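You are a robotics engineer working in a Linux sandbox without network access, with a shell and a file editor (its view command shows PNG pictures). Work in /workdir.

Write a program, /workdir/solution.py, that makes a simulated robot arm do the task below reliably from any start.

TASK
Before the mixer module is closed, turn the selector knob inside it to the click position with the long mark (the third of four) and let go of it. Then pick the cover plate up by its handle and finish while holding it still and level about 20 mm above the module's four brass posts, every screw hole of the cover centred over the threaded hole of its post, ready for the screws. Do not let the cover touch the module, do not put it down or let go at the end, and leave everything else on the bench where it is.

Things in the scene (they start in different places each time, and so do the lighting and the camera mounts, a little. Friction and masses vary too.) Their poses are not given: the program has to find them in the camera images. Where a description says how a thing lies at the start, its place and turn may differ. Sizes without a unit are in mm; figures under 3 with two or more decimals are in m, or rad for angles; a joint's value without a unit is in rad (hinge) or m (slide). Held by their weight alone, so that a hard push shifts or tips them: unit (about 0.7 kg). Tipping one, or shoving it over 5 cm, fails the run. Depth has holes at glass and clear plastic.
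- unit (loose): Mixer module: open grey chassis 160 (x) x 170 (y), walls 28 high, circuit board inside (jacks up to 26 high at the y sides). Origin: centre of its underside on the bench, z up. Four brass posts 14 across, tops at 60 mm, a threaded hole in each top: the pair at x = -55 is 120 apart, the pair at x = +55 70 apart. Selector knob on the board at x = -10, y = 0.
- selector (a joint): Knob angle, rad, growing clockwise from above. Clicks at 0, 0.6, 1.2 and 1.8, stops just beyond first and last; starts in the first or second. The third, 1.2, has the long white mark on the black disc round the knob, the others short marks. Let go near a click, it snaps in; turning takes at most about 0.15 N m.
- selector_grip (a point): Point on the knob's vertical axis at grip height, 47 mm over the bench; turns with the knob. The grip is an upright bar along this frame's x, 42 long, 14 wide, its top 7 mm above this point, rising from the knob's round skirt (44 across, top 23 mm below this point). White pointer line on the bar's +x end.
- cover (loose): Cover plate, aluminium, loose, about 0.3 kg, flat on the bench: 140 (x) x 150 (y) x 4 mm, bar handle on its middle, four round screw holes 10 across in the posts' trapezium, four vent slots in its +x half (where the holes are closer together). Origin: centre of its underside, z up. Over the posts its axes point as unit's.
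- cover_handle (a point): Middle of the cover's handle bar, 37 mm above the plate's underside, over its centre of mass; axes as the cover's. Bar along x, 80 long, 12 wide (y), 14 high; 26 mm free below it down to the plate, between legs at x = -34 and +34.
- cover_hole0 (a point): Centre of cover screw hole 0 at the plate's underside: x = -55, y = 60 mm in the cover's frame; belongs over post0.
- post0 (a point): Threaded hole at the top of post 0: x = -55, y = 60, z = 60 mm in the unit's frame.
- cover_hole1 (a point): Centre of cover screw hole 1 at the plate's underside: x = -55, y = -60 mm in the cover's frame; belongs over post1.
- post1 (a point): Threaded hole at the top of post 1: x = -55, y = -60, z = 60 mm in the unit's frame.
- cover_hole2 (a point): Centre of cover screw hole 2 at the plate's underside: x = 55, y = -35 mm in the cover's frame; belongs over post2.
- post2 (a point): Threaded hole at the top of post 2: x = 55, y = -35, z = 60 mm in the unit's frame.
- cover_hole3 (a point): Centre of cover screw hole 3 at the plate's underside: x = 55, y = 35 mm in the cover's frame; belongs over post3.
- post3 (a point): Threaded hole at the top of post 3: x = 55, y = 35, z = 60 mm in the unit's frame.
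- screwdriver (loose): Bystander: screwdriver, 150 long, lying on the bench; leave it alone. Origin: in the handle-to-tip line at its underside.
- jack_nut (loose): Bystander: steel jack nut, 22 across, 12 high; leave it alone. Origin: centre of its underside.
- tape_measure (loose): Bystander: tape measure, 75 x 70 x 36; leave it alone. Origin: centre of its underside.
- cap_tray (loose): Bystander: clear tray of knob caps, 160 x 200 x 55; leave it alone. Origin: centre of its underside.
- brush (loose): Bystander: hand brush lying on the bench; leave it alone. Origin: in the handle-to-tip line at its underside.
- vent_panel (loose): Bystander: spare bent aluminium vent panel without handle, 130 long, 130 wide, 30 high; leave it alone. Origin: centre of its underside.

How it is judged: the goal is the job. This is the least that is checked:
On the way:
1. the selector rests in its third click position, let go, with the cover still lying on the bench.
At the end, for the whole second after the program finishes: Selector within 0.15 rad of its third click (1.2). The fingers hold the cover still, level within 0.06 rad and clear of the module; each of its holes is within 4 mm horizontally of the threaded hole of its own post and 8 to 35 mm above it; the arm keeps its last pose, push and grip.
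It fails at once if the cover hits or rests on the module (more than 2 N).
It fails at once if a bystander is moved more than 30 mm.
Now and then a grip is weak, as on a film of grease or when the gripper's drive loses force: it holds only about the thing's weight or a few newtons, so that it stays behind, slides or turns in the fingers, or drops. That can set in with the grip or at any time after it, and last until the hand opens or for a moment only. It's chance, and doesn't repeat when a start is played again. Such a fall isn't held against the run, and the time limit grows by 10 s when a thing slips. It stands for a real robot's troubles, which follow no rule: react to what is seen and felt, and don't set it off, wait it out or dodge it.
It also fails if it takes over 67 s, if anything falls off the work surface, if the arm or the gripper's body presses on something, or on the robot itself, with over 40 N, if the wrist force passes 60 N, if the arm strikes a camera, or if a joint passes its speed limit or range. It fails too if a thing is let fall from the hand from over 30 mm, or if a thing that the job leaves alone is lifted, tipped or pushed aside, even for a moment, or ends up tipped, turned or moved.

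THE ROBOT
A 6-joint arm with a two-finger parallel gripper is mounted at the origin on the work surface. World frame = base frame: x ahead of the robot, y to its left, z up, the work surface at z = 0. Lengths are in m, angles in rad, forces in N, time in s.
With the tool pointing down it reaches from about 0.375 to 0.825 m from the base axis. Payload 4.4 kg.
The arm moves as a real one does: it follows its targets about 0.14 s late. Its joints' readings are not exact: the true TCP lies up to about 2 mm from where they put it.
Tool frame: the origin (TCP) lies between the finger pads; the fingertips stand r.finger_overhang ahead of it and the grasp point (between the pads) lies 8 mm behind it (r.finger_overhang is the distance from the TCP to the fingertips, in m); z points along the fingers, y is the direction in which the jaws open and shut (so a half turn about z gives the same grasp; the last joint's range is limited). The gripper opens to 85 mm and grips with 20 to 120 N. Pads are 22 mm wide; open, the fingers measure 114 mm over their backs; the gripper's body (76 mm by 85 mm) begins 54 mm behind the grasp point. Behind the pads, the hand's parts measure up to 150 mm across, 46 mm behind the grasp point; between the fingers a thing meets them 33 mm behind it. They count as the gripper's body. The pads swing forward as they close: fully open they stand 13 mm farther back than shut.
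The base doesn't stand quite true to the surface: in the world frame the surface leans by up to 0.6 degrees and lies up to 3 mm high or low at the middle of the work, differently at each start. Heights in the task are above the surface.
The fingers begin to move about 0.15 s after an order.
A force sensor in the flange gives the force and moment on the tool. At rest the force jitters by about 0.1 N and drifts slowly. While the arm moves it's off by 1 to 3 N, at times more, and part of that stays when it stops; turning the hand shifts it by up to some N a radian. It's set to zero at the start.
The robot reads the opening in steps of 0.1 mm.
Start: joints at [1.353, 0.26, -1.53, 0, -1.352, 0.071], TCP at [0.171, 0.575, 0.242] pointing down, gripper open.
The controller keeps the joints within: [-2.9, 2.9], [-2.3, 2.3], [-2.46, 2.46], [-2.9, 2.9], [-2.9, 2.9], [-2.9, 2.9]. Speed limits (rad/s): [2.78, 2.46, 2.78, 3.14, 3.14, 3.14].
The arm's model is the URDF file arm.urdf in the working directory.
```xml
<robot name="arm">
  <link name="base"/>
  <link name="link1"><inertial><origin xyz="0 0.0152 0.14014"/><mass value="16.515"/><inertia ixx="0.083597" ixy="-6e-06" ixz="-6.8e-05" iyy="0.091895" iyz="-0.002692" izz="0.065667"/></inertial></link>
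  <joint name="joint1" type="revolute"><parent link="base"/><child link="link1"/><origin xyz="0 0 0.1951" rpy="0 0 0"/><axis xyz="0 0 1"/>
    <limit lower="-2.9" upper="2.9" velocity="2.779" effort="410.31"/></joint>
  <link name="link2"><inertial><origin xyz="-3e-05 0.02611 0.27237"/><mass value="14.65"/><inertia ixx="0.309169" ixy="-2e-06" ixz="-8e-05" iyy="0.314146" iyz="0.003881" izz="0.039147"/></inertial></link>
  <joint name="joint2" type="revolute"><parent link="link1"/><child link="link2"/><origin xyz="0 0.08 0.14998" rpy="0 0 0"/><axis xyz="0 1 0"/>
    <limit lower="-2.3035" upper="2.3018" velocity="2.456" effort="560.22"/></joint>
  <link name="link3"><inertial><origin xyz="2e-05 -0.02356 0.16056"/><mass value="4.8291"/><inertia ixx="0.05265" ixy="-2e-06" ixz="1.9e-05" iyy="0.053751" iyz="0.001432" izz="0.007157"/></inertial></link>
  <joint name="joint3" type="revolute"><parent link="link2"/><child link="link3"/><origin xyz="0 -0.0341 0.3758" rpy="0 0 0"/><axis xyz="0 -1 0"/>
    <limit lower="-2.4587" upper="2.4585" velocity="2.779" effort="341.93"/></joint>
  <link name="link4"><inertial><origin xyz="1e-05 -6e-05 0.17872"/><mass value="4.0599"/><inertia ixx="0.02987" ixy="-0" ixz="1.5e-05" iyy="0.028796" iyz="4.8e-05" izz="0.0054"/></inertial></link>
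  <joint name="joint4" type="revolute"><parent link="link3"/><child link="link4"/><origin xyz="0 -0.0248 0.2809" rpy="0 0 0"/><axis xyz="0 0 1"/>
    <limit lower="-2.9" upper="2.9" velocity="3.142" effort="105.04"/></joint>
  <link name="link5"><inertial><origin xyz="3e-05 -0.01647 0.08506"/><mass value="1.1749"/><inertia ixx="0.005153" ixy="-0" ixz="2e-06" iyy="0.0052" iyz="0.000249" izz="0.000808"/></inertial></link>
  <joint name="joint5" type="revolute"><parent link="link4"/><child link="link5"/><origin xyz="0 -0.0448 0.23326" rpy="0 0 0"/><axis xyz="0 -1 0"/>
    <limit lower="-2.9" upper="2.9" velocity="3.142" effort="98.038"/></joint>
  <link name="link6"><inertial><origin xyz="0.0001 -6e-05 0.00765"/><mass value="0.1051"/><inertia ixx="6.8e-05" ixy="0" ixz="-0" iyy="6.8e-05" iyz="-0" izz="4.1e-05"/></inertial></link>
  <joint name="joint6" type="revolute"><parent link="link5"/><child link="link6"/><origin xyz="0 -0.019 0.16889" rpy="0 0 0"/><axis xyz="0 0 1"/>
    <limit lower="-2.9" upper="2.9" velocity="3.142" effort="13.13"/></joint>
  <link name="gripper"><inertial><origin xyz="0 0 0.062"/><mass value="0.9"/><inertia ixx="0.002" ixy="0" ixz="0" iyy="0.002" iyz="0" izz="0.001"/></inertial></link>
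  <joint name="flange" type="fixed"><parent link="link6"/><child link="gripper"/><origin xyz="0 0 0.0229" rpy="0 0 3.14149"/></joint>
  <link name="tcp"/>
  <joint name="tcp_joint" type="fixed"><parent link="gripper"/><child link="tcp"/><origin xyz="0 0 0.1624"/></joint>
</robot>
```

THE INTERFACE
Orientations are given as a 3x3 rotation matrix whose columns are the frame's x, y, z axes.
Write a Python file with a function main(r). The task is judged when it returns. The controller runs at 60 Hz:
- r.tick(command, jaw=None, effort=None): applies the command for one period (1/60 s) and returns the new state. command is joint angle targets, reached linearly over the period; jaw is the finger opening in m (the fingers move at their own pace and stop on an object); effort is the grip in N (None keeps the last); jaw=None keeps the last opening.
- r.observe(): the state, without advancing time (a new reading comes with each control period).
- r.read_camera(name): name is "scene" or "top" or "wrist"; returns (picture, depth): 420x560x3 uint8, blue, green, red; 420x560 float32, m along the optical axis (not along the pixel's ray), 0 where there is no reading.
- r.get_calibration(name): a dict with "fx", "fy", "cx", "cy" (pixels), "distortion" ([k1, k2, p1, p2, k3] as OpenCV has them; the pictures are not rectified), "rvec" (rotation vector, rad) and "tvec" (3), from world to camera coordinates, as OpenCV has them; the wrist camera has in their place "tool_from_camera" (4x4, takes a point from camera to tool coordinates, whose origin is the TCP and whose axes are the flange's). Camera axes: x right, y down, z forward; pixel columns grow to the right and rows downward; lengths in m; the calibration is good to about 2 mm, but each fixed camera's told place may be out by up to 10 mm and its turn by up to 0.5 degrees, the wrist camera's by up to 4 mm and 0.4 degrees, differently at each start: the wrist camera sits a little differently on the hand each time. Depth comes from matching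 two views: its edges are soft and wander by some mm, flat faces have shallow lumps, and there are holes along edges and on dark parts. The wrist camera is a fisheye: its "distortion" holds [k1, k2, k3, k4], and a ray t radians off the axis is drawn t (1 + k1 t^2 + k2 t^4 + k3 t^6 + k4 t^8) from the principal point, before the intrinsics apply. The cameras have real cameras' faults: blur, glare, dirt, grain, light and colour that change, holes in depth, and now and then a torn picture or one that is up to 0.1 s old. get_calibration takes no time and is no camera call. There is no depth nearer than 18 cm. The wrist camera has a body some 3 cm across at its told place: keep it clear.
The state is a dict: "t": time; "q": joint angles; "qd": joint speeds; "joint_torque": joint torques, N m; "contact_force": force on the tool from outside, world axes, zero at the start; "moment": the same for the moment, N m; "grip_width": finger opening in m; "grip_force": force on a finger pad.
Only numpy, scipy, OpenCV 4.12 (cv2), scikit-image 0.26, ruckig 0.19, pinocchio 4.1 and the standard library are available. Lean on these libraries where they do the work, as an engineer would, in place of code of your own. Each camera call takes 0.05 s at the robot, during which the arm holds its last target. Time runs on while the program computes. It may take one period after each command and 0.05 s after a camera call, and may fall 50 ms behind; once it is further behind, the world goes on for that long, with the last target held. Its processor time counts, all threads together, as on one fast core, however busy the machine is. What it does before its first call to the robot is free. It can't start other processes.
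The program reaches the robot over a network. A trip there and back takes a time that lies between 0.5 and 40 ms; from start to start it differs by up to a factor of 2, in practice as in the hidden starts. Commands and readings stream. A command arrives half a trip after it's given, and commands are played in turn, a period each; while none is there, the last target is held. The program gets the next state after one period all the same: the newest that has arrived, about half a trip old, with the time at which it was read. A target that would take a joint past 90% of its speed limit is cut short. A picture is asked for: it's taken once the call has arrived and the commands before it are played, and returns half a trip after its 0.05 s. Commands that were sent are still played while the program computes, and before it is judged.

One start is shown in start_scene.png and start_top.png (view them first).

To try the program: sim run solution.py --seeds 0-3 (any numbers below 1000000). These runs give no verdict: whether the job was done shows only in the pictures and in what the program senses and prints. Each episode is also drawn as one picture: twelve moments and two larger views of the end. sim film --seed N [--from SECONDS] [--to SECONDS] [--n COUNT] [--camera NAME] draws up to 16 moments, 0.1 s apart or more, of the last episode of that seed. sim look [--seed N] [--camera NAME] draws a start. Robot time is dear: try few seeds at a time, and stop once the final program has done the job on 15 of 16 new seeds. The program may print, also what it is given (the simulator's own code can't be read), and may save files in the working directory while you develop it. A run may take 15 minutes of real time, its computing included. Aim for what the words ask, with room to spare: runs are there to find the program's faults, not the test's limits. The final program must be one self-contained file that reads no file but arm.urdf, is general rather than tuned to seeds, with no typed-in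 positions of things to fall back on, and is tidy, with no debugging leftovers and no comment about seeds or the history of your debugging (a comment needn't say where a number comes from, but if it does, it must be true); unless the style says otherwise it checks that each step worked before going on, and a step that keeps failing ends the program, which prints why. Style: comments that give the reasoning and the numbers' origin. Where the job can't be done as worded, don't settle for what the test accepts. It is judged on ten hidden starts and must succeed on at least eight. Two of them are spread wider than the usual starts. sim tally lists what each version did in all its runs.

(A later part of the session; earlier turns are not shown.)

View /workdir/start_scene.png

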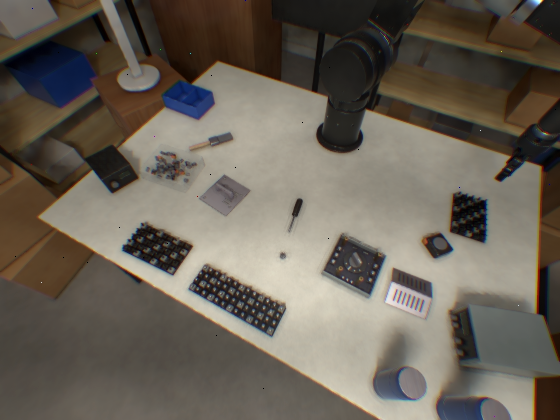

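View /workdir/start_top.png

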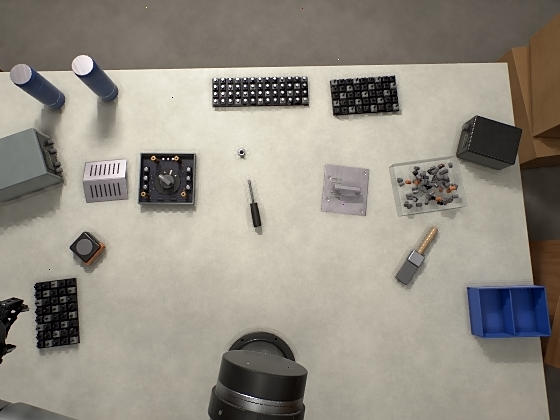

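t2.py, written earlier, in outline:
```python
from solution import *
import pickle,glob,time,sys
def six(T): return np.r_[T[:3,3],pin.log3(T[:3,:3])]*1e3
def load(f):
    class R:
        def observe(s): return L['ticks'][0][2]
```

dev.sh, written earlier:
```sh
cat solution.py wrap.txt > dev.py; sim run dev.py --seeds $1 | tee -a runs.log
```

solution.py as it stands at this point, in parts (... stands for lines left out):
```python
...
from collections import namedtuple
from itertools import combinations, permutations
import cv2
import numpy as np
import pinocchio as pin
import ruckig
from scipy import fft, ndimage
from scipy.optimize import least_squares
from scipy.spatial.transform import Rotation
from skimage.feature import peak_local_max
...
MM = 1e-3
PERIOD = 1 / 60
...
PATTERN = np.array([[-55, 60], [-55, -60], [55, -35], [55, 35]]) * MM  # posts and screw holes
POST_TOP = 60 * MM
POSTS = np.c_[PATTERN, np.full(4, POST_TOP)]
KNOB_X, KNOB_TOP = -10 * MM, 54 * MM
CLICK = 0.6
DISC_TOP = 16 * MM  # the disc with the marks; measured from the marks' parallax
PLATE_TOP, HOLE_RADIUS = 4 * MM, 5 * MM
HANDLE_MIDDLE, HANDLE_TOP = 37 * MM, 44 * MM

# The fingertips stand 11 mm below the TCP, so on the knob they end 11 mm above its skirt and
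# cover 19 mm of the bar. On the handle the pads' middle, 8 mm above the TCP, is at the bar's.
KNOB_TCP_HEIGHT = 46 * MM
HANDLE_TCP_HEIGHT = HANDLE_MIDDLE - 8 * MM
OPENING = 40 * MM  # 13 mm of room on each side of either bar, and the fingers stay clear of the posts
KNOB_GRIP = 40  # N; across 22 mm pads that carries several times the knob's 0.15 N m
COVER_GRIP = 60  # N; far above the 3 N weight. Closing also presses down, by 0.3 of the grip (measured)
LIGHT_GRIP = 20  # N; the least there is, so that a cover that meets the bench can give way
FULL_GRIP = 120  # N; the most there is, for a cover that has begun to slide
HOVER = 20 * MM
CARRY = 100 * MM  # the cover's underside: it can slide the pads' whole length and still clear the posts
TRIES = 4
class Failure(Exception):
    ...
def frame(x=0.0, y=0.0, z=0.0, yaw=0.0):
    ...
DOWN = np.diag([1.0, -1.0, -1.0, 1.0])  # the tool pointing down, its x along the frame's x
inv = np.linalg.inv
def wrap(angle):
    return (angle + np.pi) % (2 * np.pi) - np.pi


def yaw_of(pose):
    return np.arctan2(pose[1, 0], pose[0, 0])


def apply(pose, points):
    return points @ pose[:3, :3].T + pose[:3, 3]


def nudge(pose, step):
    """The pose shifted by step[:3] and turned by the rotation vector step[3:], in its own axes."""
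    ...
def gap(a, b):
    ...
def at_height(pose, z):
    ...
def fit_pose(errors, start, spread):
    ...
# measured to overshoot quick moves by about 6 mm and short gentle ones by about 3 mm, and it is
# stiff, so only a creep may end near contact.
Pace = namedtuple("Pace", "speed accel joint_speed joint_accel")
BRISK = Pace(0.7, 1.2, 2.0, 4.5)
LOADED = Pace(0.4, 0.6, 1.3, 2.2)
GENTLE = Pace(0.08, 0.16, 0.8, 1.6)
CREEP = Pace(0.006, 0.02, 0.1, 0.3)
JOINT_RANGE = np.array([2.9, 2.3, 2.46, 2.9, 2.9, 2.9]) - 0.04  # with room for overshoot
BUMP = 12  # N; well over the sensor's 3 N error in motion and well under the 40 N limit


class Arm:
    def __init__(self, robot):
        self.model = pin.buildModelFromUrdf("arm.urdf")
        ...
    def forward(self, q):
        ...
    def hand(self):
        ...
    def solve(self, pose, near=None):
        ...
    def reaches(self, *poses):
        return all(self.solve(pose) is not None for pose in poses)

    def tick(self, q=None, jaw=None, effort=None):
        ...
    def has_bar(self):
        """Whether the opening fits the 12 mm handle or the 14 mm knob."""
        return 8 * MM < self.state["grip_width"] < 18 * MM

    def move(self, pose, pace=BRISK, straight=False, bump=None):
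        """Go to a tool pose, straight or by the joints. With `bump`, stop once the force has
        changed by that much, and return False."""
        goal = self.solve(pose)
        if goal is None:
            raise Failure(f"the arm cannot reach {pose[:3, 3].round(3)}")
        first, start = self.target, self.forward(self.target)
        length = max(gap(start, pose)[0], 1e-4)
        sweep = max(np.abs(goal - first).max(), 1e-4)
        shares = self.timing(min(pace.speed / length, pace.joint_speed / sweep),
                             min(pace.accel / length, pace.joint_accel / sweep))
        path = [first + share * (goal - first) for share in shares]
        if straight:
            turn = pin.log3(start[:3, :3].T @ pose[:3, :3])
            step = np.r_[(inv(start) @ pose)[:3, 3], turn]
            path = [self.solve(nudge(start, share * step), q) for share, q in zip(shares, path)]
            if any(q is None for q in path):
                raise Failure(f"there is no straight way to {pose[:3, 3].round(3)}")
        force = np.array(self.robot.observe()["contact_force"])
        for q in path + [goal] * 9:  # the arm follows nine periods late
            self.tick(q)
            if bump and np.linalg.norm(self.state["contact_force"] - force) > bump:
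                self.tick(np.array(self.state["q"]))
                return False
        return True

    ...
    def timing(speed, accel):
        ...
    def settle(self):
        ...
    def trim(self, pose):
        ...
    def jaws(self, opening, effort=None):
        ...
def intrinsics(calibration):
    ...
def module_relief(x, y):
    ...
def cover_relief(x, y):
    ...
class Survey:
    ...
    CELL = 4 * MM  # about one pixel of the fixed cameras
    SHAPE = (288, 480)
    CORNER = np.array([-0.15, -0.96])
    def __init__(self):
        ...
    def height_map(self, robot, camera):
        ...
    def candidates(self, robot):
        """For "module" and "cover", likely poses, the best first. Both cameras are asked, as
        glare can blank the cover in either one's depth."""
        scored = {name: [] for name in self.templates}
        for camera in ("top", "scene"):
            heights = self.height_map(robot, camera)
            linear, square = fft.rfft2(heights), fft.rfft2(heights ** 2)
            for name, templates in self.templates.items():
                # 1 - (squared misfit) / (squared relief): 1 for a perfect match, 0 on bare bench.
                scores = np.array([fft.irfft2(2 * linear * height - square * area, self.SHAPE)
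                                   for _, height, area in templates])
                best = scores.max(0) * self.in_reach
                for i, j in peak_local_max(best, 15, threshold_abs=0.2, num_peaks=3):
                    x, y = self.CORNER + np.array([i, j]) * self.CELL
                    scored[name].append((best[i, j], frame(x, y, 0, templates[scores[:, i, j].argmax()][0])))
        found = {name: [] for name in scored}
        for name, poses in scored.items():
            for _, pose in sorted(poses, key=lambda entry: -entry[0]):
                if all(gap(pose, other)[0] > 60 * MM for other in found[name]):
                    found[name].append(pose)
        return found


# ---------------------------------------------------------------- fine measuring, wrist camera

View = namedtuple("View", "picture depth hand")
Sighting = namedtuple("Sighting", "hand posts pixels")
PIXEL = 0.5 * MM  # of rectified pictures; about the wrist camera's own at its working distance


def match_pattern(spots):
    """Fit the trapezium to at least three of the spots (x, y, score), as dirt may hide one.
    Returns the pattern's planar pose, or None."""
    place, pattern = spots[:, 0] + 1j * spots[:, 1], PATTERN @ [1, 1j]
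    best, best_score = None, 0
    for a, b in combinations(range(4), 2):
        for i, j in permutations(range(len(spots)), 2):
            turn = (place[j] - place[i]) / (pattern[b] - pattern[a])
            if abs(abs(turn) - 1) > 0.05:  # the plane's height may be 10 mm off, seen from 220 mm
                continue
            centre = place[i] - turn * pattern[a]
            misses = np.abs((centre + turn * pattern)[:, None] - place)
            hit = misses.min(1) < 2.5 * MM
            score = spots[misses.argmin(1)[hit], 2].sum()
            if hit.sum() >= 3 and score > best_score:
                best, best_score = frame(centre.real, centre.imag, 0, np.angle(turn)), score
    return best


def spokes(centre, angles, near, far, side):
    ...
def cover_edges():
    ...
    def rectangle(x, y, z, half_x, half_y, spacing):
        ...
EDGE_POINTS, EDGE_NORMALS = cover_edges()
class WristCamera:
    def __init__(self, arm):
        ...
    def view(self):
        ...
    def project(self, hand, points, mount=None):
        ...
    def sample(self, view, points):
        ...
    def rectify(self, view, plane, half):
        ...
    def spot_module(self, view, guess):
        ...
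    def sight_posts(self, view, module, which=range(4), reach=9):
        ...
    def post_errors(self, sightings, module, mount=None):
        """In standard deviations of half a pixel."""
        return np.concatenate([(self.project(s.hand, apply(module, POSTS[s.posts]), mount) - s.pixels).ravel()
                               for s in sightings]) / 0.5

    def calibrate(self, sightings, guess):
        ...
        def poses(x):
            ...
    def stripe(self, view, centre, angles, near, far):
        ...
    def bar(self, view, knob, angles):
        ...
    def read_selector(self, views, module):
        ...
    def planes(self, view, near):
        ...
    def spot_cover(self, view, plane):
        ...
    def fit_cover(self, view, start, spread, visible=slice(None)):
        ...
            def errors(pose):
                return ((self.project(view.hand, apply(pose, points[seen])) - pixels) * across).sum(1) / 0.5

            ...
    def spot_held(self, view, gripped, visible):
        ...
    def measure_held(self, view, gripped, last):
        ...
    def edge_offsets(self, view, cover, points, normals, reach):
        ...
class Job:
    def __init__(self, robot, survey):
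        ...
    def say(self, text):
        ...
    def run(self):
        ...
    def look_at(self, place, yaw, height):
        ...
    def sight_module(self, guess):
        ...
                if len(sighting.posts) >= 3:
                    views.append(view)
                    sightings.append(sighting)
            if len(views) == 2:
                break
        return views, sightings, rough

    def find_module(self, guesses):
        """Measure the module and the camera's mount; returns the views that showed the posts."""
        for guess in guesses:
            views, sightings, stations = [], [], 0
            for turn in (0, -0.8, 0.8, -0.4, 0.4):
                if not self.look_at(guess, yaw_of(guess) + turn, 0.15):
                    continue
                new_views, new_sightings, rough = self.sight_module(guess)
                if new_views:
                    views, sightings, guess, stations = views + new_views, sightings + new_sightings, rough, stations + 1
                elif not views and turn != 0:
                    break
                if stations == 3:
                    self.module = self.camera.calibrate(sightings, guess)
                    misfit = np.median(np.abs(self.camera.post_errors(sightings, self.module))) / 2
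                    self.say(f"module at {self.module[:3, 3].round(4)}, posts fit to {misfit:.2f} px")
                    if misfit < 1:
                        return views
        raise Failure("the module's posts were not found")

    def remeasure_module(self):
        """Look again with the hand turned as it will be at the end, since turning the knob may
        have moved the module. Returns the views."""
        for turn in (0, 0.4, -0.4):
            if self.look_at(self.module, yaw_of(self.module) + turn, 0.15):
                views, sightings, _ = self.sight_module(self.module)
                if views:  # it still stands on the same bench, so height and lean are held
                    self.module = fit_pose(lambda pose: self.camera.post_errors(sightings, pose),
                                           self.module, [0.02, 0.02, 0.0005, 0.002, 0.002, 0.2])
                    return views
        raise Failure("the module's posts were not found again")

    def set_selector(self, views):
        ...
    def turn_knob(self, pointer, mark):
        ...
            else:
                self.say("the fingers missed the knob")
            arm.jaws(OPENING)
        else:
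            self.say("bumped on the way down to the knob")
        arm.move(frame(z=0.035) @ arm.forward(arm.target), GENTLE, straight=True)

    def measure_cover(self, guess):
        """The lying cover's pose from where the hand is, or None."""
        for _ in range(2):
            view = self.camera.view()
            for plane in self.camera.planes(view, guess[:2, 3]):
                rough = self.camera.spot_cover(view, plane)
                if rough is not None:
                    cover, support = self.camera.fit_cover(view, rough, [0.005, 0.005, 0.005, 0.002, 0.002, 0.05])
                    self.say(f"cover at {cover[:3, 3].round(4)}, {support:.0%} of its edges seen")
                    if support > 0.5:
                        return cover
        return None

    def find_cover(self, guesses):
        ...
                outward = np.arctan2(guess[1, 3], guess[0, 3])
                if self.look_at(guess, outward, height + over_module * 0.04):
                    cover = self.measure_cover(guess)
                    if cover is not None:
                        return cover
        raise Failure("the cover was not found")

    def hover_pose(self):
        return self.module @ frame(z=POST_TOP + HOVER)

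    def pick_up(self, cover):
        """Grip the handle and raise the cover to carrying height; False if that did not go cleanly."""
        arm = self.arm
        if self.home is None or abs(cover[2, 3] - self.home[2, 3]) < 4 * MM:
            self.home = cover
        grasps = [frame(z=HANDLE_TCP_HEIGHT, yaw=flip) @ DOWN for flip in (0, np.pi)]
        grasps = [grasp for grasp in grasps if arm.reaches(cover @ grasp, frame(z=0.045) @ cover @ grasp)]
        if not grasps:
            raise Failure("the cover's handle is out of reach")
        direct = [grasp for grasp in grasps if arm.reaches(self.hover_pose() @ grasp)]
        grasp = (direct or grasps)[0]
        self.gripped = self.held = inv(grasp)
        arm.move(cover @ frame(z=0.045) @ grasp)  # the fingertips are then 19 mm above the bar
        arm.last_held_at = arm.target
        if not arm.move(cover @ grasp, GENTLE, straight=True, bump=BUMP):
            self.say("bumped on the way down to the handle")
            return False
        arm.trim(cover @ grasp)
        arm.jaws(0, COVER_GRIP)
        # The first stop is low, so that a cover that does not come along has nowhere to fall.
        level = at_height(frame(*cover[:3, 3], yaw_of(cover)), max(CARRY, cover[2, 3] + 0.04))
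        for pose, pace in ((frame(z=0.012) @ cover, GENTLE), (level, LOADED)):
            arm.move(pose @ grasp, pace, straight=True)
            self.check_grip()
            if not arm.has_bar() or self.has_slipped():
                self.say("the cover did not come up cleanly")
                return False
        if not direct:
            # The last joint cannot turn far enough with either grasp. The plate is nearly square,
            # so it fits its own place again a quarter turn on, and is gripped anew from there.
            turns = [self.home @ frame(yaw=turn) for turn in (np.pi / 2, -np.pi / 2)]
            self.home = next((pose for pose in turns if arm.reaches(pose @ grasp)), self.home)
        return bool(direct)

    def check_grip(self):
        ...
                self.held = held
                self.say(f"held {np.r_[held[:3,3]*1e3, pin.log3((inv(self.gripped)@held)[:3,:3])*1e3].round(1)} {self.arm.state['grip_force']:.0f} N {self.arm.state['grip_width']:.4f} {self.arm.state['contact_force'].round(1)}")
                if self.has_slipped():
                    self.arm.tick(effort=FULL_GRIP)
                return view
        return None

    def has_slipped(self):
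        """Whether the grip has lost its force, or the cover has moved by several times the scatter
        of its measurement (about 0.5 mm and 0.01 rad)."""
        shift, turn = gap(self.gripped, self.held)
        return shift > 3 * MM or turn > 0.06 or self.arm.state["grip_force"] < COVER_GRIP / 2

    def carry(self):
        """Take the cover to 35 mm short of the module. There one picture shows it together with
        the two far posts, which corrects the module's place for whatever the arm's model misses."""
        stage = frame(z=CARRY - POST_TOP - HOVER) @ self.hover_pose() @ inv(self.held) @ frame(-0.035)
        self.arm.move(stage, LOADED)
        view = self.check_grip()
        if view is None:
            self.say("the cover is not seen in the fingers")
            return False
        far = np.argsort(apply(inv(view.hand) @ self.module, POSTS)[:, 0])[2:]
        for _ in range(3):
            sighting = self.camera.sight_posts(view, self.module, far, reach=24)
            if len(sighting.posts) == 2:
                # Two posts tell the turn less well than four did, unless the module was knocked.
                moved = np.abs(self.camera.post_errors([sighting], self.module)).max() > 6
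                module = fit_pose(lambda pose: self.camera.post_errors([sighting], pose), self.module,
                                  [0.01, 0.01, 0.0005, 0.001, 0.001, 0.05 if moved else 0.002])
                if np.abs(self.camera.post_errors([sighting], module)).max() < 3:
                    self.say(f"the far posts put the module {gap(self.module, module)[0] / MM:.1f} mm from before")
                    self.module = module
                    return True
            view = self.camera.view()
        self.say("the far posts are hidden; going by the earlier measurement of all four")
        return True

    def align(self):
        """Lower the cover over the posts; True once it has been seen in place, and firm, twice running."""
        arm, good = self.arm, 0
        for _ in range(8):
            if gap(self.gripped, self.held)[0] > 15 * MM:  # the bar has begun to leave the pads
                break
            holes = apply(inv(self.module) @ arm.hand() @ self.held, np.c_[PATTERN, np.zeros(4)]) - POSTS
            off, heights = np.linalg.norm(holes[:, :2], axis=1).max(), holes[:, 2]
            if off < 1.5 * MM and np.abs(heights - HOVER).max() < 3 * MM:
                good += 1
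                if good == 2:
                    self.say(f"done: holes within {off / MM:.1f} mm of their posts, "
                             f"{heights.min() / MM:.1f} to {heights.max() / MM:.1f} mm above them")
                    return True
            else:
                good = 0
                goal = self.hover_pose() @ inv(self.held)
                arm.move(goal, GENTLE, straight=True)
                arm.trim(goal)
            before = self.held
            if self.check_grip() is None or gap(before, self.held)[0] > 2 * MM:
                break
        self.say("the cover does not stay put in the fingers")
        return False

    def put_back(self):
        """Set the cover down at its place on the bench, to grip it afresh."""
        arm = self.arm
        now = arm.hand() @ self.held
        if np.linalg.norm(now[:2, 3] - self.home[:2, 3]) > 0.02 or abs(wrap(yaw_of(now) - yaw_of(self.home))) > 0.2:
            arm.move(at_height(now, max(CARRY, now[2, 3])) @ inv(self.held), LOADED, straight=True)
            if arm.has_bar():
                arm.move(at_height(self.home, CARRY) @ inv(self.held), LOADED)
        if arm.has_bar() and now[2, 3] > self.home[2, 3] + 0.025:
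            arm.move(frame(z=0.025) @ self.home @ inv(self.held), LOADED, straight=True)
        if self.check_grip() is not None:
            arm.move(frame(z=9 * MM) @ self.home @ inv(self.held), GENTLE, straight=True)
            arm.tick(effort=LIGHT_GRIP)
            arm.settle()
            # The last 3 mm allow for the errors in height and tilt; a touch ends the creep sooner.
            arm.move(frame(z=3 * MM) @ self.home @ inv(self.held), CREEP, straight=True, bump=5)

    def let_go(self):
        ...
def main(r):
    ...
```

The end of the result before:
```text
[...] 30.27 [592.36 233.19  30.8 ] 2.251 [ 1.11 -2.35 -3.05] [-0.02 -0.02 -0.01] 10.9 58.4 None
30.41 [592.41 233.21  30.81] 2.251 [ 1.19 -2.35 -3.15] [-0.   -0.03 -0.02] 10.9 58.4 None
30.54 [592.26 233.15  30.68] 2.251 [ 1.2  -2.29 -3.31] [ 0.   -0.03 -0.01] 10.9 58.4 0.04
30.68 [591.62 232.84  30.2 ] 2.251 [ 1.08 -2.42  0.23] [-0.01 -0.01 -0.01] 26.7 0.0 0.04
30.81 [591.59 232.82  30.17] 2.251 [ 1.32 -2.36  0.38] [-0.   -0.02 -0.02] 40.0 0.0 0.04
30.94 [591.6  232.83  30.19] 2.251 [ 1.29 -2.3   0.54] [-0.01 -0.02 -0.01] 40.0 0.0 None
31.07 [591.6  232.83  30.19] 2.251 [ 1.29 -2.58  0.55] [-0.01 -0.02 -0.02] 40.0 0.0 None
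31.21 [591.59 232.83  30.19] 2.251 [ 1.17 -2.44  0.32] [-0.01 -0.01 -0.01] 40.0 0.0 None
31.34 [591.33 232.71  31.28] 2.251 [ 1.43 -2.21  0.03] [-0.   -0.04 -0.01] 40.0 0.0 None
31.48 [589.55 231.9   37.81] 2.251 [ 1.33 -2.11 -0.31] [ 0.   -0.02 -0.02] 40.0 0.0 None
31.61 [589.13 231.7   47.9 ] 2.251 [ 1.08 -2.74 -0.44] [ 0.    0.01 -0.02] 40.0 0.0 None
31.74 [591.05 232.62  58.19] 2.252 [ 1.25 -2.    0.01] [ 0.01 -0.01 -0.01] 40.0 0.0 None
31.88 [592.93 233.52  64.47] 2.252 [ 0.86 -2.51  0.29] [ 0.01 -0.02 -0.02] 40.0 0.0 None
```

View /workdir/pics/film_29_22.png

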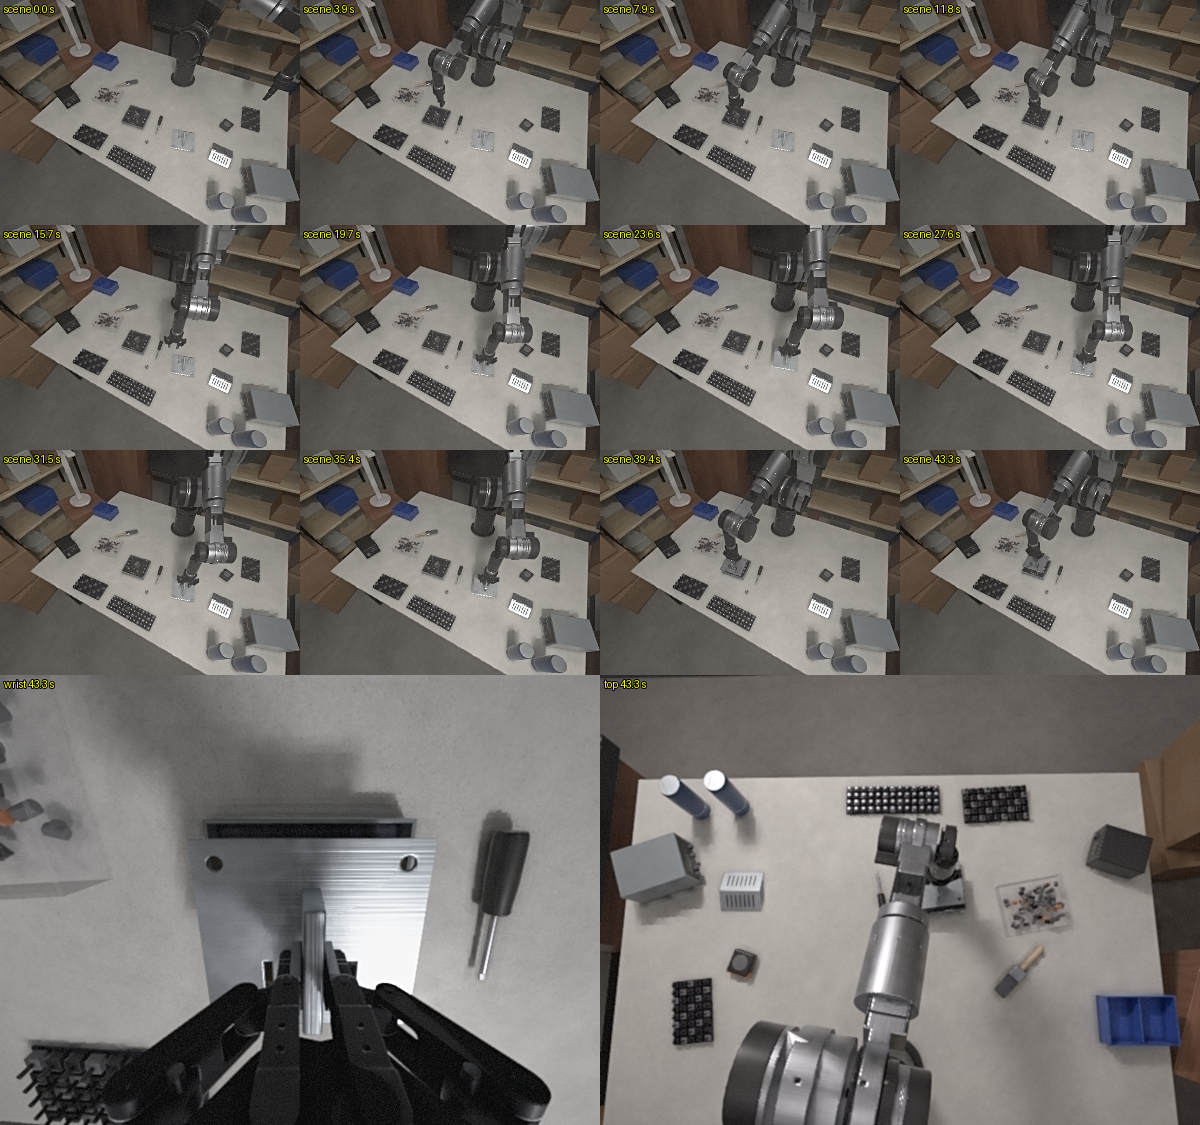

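```bash
cd /workdir; python3 - <<'E'
import re
s=open('solution.py').read()
def rep(a,b):
    global s
    assert s.count(a)==1,a
    s=s.replace(a,b)
def between(a,b,new):
    global s
    i=s.index(a);j=s.index(b,i);s=s[:i]+new+s[j:]
rep("KNOB_GRIP = 40","KNOB_GRIP = 30")
rep("2.9, 2.9]) - 0.04  # with","2.9, 2.9]) - 0.02  # with")
rep("""        return all(self.solve(pose) is not None for pose in poses)""",
"""        \"\"\"Whether all the poses can be reached with some range left for later corrections.\"\"\"
        return all(q is not None and np.all(np.abs(q) < JOINT_RANGE - 0.03) for q in map(self.solve, poses))""")
rep('''"""Whether the opening fits the 12 mm handle or the 14 mm knob."""
        return 8 * MM <''','''"""Whether the opening fits the 12 mm handle or the 14 mm knob; a hard grip reads 3 mm less."""
        return 5 * MM <''')
rep("threshold_abs=0.2, num_peaks=3","threshold_abs=0.25, num_peaks=3")
s=re.sub(r'\n +self.say\(f"held .*','',s)
between("    def find_module(","    def remeasure_module",'''    def find_module(self, guesses):
        """Measure the module and the camera's mount; returns the views that showed the posts.
        An error in the mount turns with the hand and the module does not, which separates the two."""
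        for guess in guesses[:3]:
            views, sightings, stations = [], [], 0
            for turn in (0, -0.8, 0.8, -0.4, 0.4):
                if stations == 3 or not self.look_at(guess, yaw_of(guess) + turn, 0.15):
                    continue
                new_views, new_sightings, rough = self.sight_module(guess)
                if new_views:
                    views += new_views
                    sightings += new_sightings
                    guess, stations = rough, stations + 1
                elif not views and turn != 0:
                    break  # nothing from two sides: a wrong guess
            if stations >= 2:
                self.module = self.camera.calibrate(sightings, guess)
                misfit = np.median(np.abs(self.camera.post_errors(sightings, self.module))) * PIXEL_NOISE
                self.say(f"module at {place_of(self.module)}, its posts fit to {misfit:.2f} px")
                if misfit < 1:
                    return views
        raise Failure("the module's posts were not found")

''')
rep('''        """In standard deviations of half a pixel."""
''','')
rep("for s in sightings]) / 0.5","for s in sightings]) / PIXEL_NOISE")
rep("* across).sum(1) / 0.5","* across).sum(1) / PIXEL_NOISE")
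rep("\n\ndef match_pattern","PIXEL_NOISE = 0.5  # camera pixels; the standard deviation assumed in the fits\n\n\ndef match_pattern")
s=s.replace("working distance\nPIXEL_NOISE","working distance\nPIXEL_NOISE")
rep("def apply(pose",'''def place_of(pose):
    return "({:.0f}, {:.0f}, {:.0f}) mm".format(*pose[:3, 3] / MM)


def apply(pose''')
s=s.replace("{pose[:3, 3].round(3)}","{place_of(pose)}").replace("{cover[:3, 3].round(4)}","{place_of(cover)}")
between("    def measure_cover(","    def hover_pose",'''    def measure_cover(self, guess, height):
        """Look down on a place from `height` over it; the pose of the cover lying there, or None."""
        if gap(guess, self.module)[0] < 0.2:
            height += 0.04  # it may lie on the posts, and there is no depth nearer than 18 cm
        if not self.look_at(guess, np.arctan2(guess[1, 3], guess[0, 3]), height):
            return None
        for _ in range(2):
            view = self.camera.view()
            for plane in self.camera.planes(view, guess[:2, 3]):
                rough = self.camera.spot_cover(view, plane)
                if rough is not None:  # depth tells the tilt better than edges do, so that is held
                    cover, support = self.camera.fit_cover(view, rough, [0.005, 0.005, 0.005, 0.002, 0.002, 0.05])
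                    if support > 0.5:  # true fits were measured at 0.7 to 0.9
                        self.say(f"cover at {place_of(cover)}, {support:.0%} of its edges seen")
                        return cover
        return None

    def find_cover(self, guesses):
        """Look closely at the best guess. Failing that, look at each from higher up, which shows
        more and clears what else may stand there; failing that, ask the fixed cameras again."""
        cover = self.measure_cover(guesses[0], 0.13) if guesses else None
        if cover is not None:
            return cover
        for again in (False, True):
            if again:
                self.arm.move(self.parked)
                self.arm.settle()
                guesses = self.survey.candidates(self.robot)["cover"]
            for guess in guesses[:3]:
                rough = self.measure_cover(guess, 0.22)
                if rough is not None:
                    cover = self.measure_cover(rough, 0.13)
                    return rough if cover is None else cover
        raise Failure("the cover was not found")

''')
between("    def hover_pose","    def pick_up",'''    def hover_pose(self, held):
        """The tool pose that puts a cover, held like this, where it belongs."""
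        return self.module @ frame(z=POST_TOP + HOVER) @ inv(held)

    def stage_pose(self, held):
        """The same at carrying height and 35 mm short, where the two far posts still show."""
        return frame(z=CARRY - POST_TOP - HOVER) @ self.hover_pose(held) @ frame(-0.035)

''')
rep("if self.home is None or abs(cover[2, 3] - self.home[2, 3]) < 4 * MM:","if self.home is None or (cover[2, 3] < self.home[2, 3] + 0.01 and cover[2, 2] > np.cos(0.04)):")
rep("if arm.reaches(self.hover_pose() @ grasp)]","\n                  if arm.reaches(self.hover_pose(inv(grasp)), self.stage_pose(inv(grasp)))]")
s=s.replace("for grasp in grasps \n","for grasp in grasps\n")
rep("""            self.home = next((pose for""","""            self.say("the wrist cannot turn far enough; turning the cover on the bench first")
            self.home = next((pose for""")
rep("""            # The last joint cannot turn far enough with either grasp. The plate is nearly square,
            # so it fits its own place again a quarter turn on, and is gripped anew from there.
""","""            # The plate is nearly square, so it fits its own place again a quarter turn on.
""")
between("    def has_slipped","        view = self.check_grip()\n        if view is None",'''    def grip_is_weak(self):
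        return self.arm.state["grip_force"] < COVER_GRIP / 2

    def has_slipped(self):
        """Whether the grip has lost its force, or the cover is farther from its expected place in
        the fingers than measuring explains (up to about 2.5 mm and 0.02 rad, measured)."""
        shift, turn = gap(self.gripped, self.held)
        return shift > 4 * MM or turn > 0.06 or self.grip_is_weak()

    def carry(self):
        """Take the cover to just short of the module. There one picture shows it together with
        the two far posts, which corrects the module's place for whatever the arm's model misses."""
        self.arm.move(self.stage_pose(self.held), LOADED)
''')
between("    def align(","    def put_back",'''    def align(self):
        """Lower the cover over the posts; True once three looks running show it in place and at rest.
        One slip is made up for by moving the hand; a grip that goes on yielding is given up."""
        arm, in_place, slips = self.arm, [], 0
        for _ in range(12):
            leaving = gap(self.gripped, self.held)[0] > 15 * MM  # the bar has begun to leave the pads
            if leaving or slips > 1 or (self.grip_is_weak() and arm.state["t"] < LAST_REGRIP):
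                break
            holes = apply(inv(self.module) @ arm.hand() @ self.held, np.c_[PATTERN, np.zeros(4)]) - POSTS
            off, heights = np.linalg.norm(holes[:, :2], axis=1).max(), holes[:, 2]
            # Well inside the 4 mm allowed; the bound on the heights also keeps the plate level.
            if off < 1.5 * MM and np.abs(heights - HOVER).max() < 3 * MM and np.ptp(heights) < 3 * MM:
                in_place.append(self.held)
                if len(in_place) >= 3 and gap(in_place[-3], self.held)[0] < 0.7 * MM:
                    self.say(f"done: holes within {off / MM:.1f} mm of their posts, "
                             f"{heights.min() / MM:.1f} to {heights.max() / MM:.1f} mm above them")
                    return True
            else:
                in_place = []
                arm.move(self.hover_pose(self.held), GENTLE, straight=True)
                arm.trim(self.hover_pose(self.held))
            before = self.held
            if self.check_grip() is None:
                break
            slips += gap(before, self.held)[0] > 2 * MM
        self.say("the cover does not stay put in the fingers")
        return False

''')
rep("TRIES = 4\n","TRIES = 4\nLAST_REGRIP = 40  # s; taking the cover back and fetching it anew needs about 25 of the 67 allowed\n")
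rep("""        if self.check_grip() is not None:
            arm.move(frame(z=9""","""        if self.check_grip() is not None and (arm.hand() @ self.held)[2, 3] > self.home[2, 3] + 4 * MM:
            arm.move(frame(z=9""")
open('solution.py','w').write(s)
w=open('wrap.txt').read()
w='''
_mh=WristCamera.measure_held
def _m(self,view,g,l):
    h=_mh(self,view,g,l);st=self.arm.state
    print(f"{st['t']:5.1f}   held",None if h is None else np.r_[(inv(g)@h)[:3,3]*1e3,pin.log3((inv(g)@h)[:3,:3])*1e3].round(1).tolist(),round(st['grip_force']),st['grip_width']);return h
WristCamera.measure_held=_m
'''+w
open('wrap.txt','w').write(w)
E
cat > t4.py <<'E'
from t2 import *
L,arm,cam,V,W,m=load(sorted(glob.glob('d/r_*'))[3])
for z in (.03,.11,.15,.22,.26):
    ok=[r for r in np.arange(.2,1,.01) if arm.reaches(frame(r,0,z)@DOWN)];print(z,ok[0],ok[-1])
E
python3 t4.py; sh dev.sh 25-32 | grep -v "held\|posts fit\|drawn"
```

```text
0.03 0.35000000000000014 0.8900000000000006
0.11 0.3300000000000001 0.8800000000000006
0.15 0.3100000000000001 0.8700000000000006
0.22 0.26000000000000006 0.8600000000000005
0.26 0.22000000000000003 0.8400000000000005
seed 25: ran (40.66 s, 0.53 s of it while the program computed)
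  peaks (forces smoothed over 0.04 s; joint_speed as a share of its limit): {'wrist_N': 15.36, 'joint_speed': 0.63}
  printed:
      6.5 s  selector reads 0.61 rad
     14.1 s  selector reads 1.20 rad
     16.2 s  cover at (593, -100, -1) mm, 89% of its edges seen
     21.2 s  the cover did not come up cleanly
     27.7 s  cover at (592, -100, -1) mm, 88% of its edges seen
     37.2 s  the far posts put the module 0.1 mm from before
     39.3 s  done: holes within 0.3 mm of their posts, 20.3 to 20.4 mm above them
    LOG d/r_1799216091.954.pkl
seed 26: ran (40.21 s, 0.46 s of it while the program computed)
  peaks (forces smoothed over 0.04 s; joint_speed as a share of its limit): {'wrist_N': 16.64, 'joint_speed': 0.63}
  printed:
      6.3 s  selector reads -0.01 rad
     15.2 s  selector reads 1.21 rad
     17.5 s  cover at (634, -154, -1) mm, 79% of its edges seen
     21.5 s  the cover did not come up cleanly
     27.9 s  cover at (633, -153, -1) mm, 81% of its edges seen
     36.8 s  the far posts put the module 0.2 mm from before
     38.8 s  done: holes within 0.3 mm of their posts, 20.2 to 20.7 mm above them
    LOG d/r_1799216091.057.pkl
seed 27: ran (29.01 s, 0.22 s of it while the program computed)
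  peaks (forces smoothed over 0.04 s; joint_speed as a share of its limit): {'wrist_N': 21.5, 'joint_speed': 0.63}
  printed:
      6.7 s  selector reads 0.60 rad
     14.4 s  selector reads 1.20 rad
     16.2 s  cover at (458, 192, 1) mm, 74% of its edges seen
     25.6 s  the far posts put the module 0.4 mm from before
     27.6 s  done: holes within 0.3 mm of their posts, 19.3 to 20.3 mm above them
    LOG d/r_1799216072.187.pkl
seed 28: ran (29.15 s, 0.43 s of it while the program computed)
  peaks (forces smoothed over 0.04 s; joint_speed as a share of its limit): {'wrist_N': 15.11, 'joint_speed': 0.63}
  printed:
      6.6 s  selector reads 0.62 rad
     15.1 s  selector reads 1.20 rad
     16.9 s  cover at (511, -214, -0) mm, 87% of its edges seen
     25.8 s  the far posts put the module 0.1 mm from before
     27.9 s  done: holes within 0.2 mm of their posts, 20.0 to 20.2 mm above them
    LOG d/r_1799216074.781.pkl
seed 29: ran (27.79 s, 0.32 s of it while the program computed)
  peaks (forces smoothed over 0.04 s; joint_speed as a share of its limit): {'wrist_N': 15.41, 'joint_speed': 0.63}
  printed:
      6.4 s  selector reads 0.59 rad
     14.0 s  selector reads 1.19 rad
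     16.2 s  cover at (623, -170, 3) mm, 85% of its edges seen
     24.4 s  the far posts put the module 0.3 mm from before
     26.4 s  done: holes within 0.3 mm of their posts, 19.5 to 20.8 mm above them
    LOG d/r_1799216121.864.pkl
seed 30: ran (28.32 s, 0.3 s of it while the program computed)
  peaks (forces smoothed over 0.04 s; joint_speed as a share of its limit): {'wrist_N': 15.81, 'joint_speed': 0.63}
  printed:
      6.6 s  selector reads 0.61 rad
     14.3 s  selector reads 1.21 rad
     16.4 s  cover at (547, -183, -1) mm, 79% of its edges seen
     24.9 s  the far posts put the module 0.4 mm from before
     27.0 s  done: holes within 0.3 mm of their posts, 20.2 to 20.2 mm above them
    LOG d/r_1799216123.214.pkl
seed 31: ran (29.87 s, 0.24 s of it while the program computed)
  peaks (forces smoothed over 0.04 s; joint_speed as a share of its limit): {'wrist_N': 15.83, 'joint_speed': 0.63}
  printed:
      6.8 s  selector reads -0.01 rad
     15.1 s  selector reads 1.19 rad
     17.6 s  cover at (527, 292, 2) mm, 90% of its edges seen
     26.5 s  the far posts put the module 0.1 mm from before
     28.5 s  done: holes within 0.2 mm of their posts, 20.3 to 20.5 mm above them
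    LOG d/r_1799216141.206.pkl
seed 32: ran (30.32 s, 0.19 s of it while the program computed)
  peaks (forces smoothed over 0.04 s; joint_speed as a share of its limit): {'wrist_N': 16.88, 'joint_speed': 0.63}
  printed:
      6.1 s  selector reads -0.01 rad
     14.3 s  selector reads 1.19 rad
     16.2 s  cover at (579, -148, 1) mm, 91% of its edges seen
     27.0 s  the far posts put the module 0.0 mm from before
     29.0 s  done: holes within 0.5 mm of their posts, 19.9 to 20.4 mm above them
    LOG d/r_1799216142.444.pkl
8 run
```

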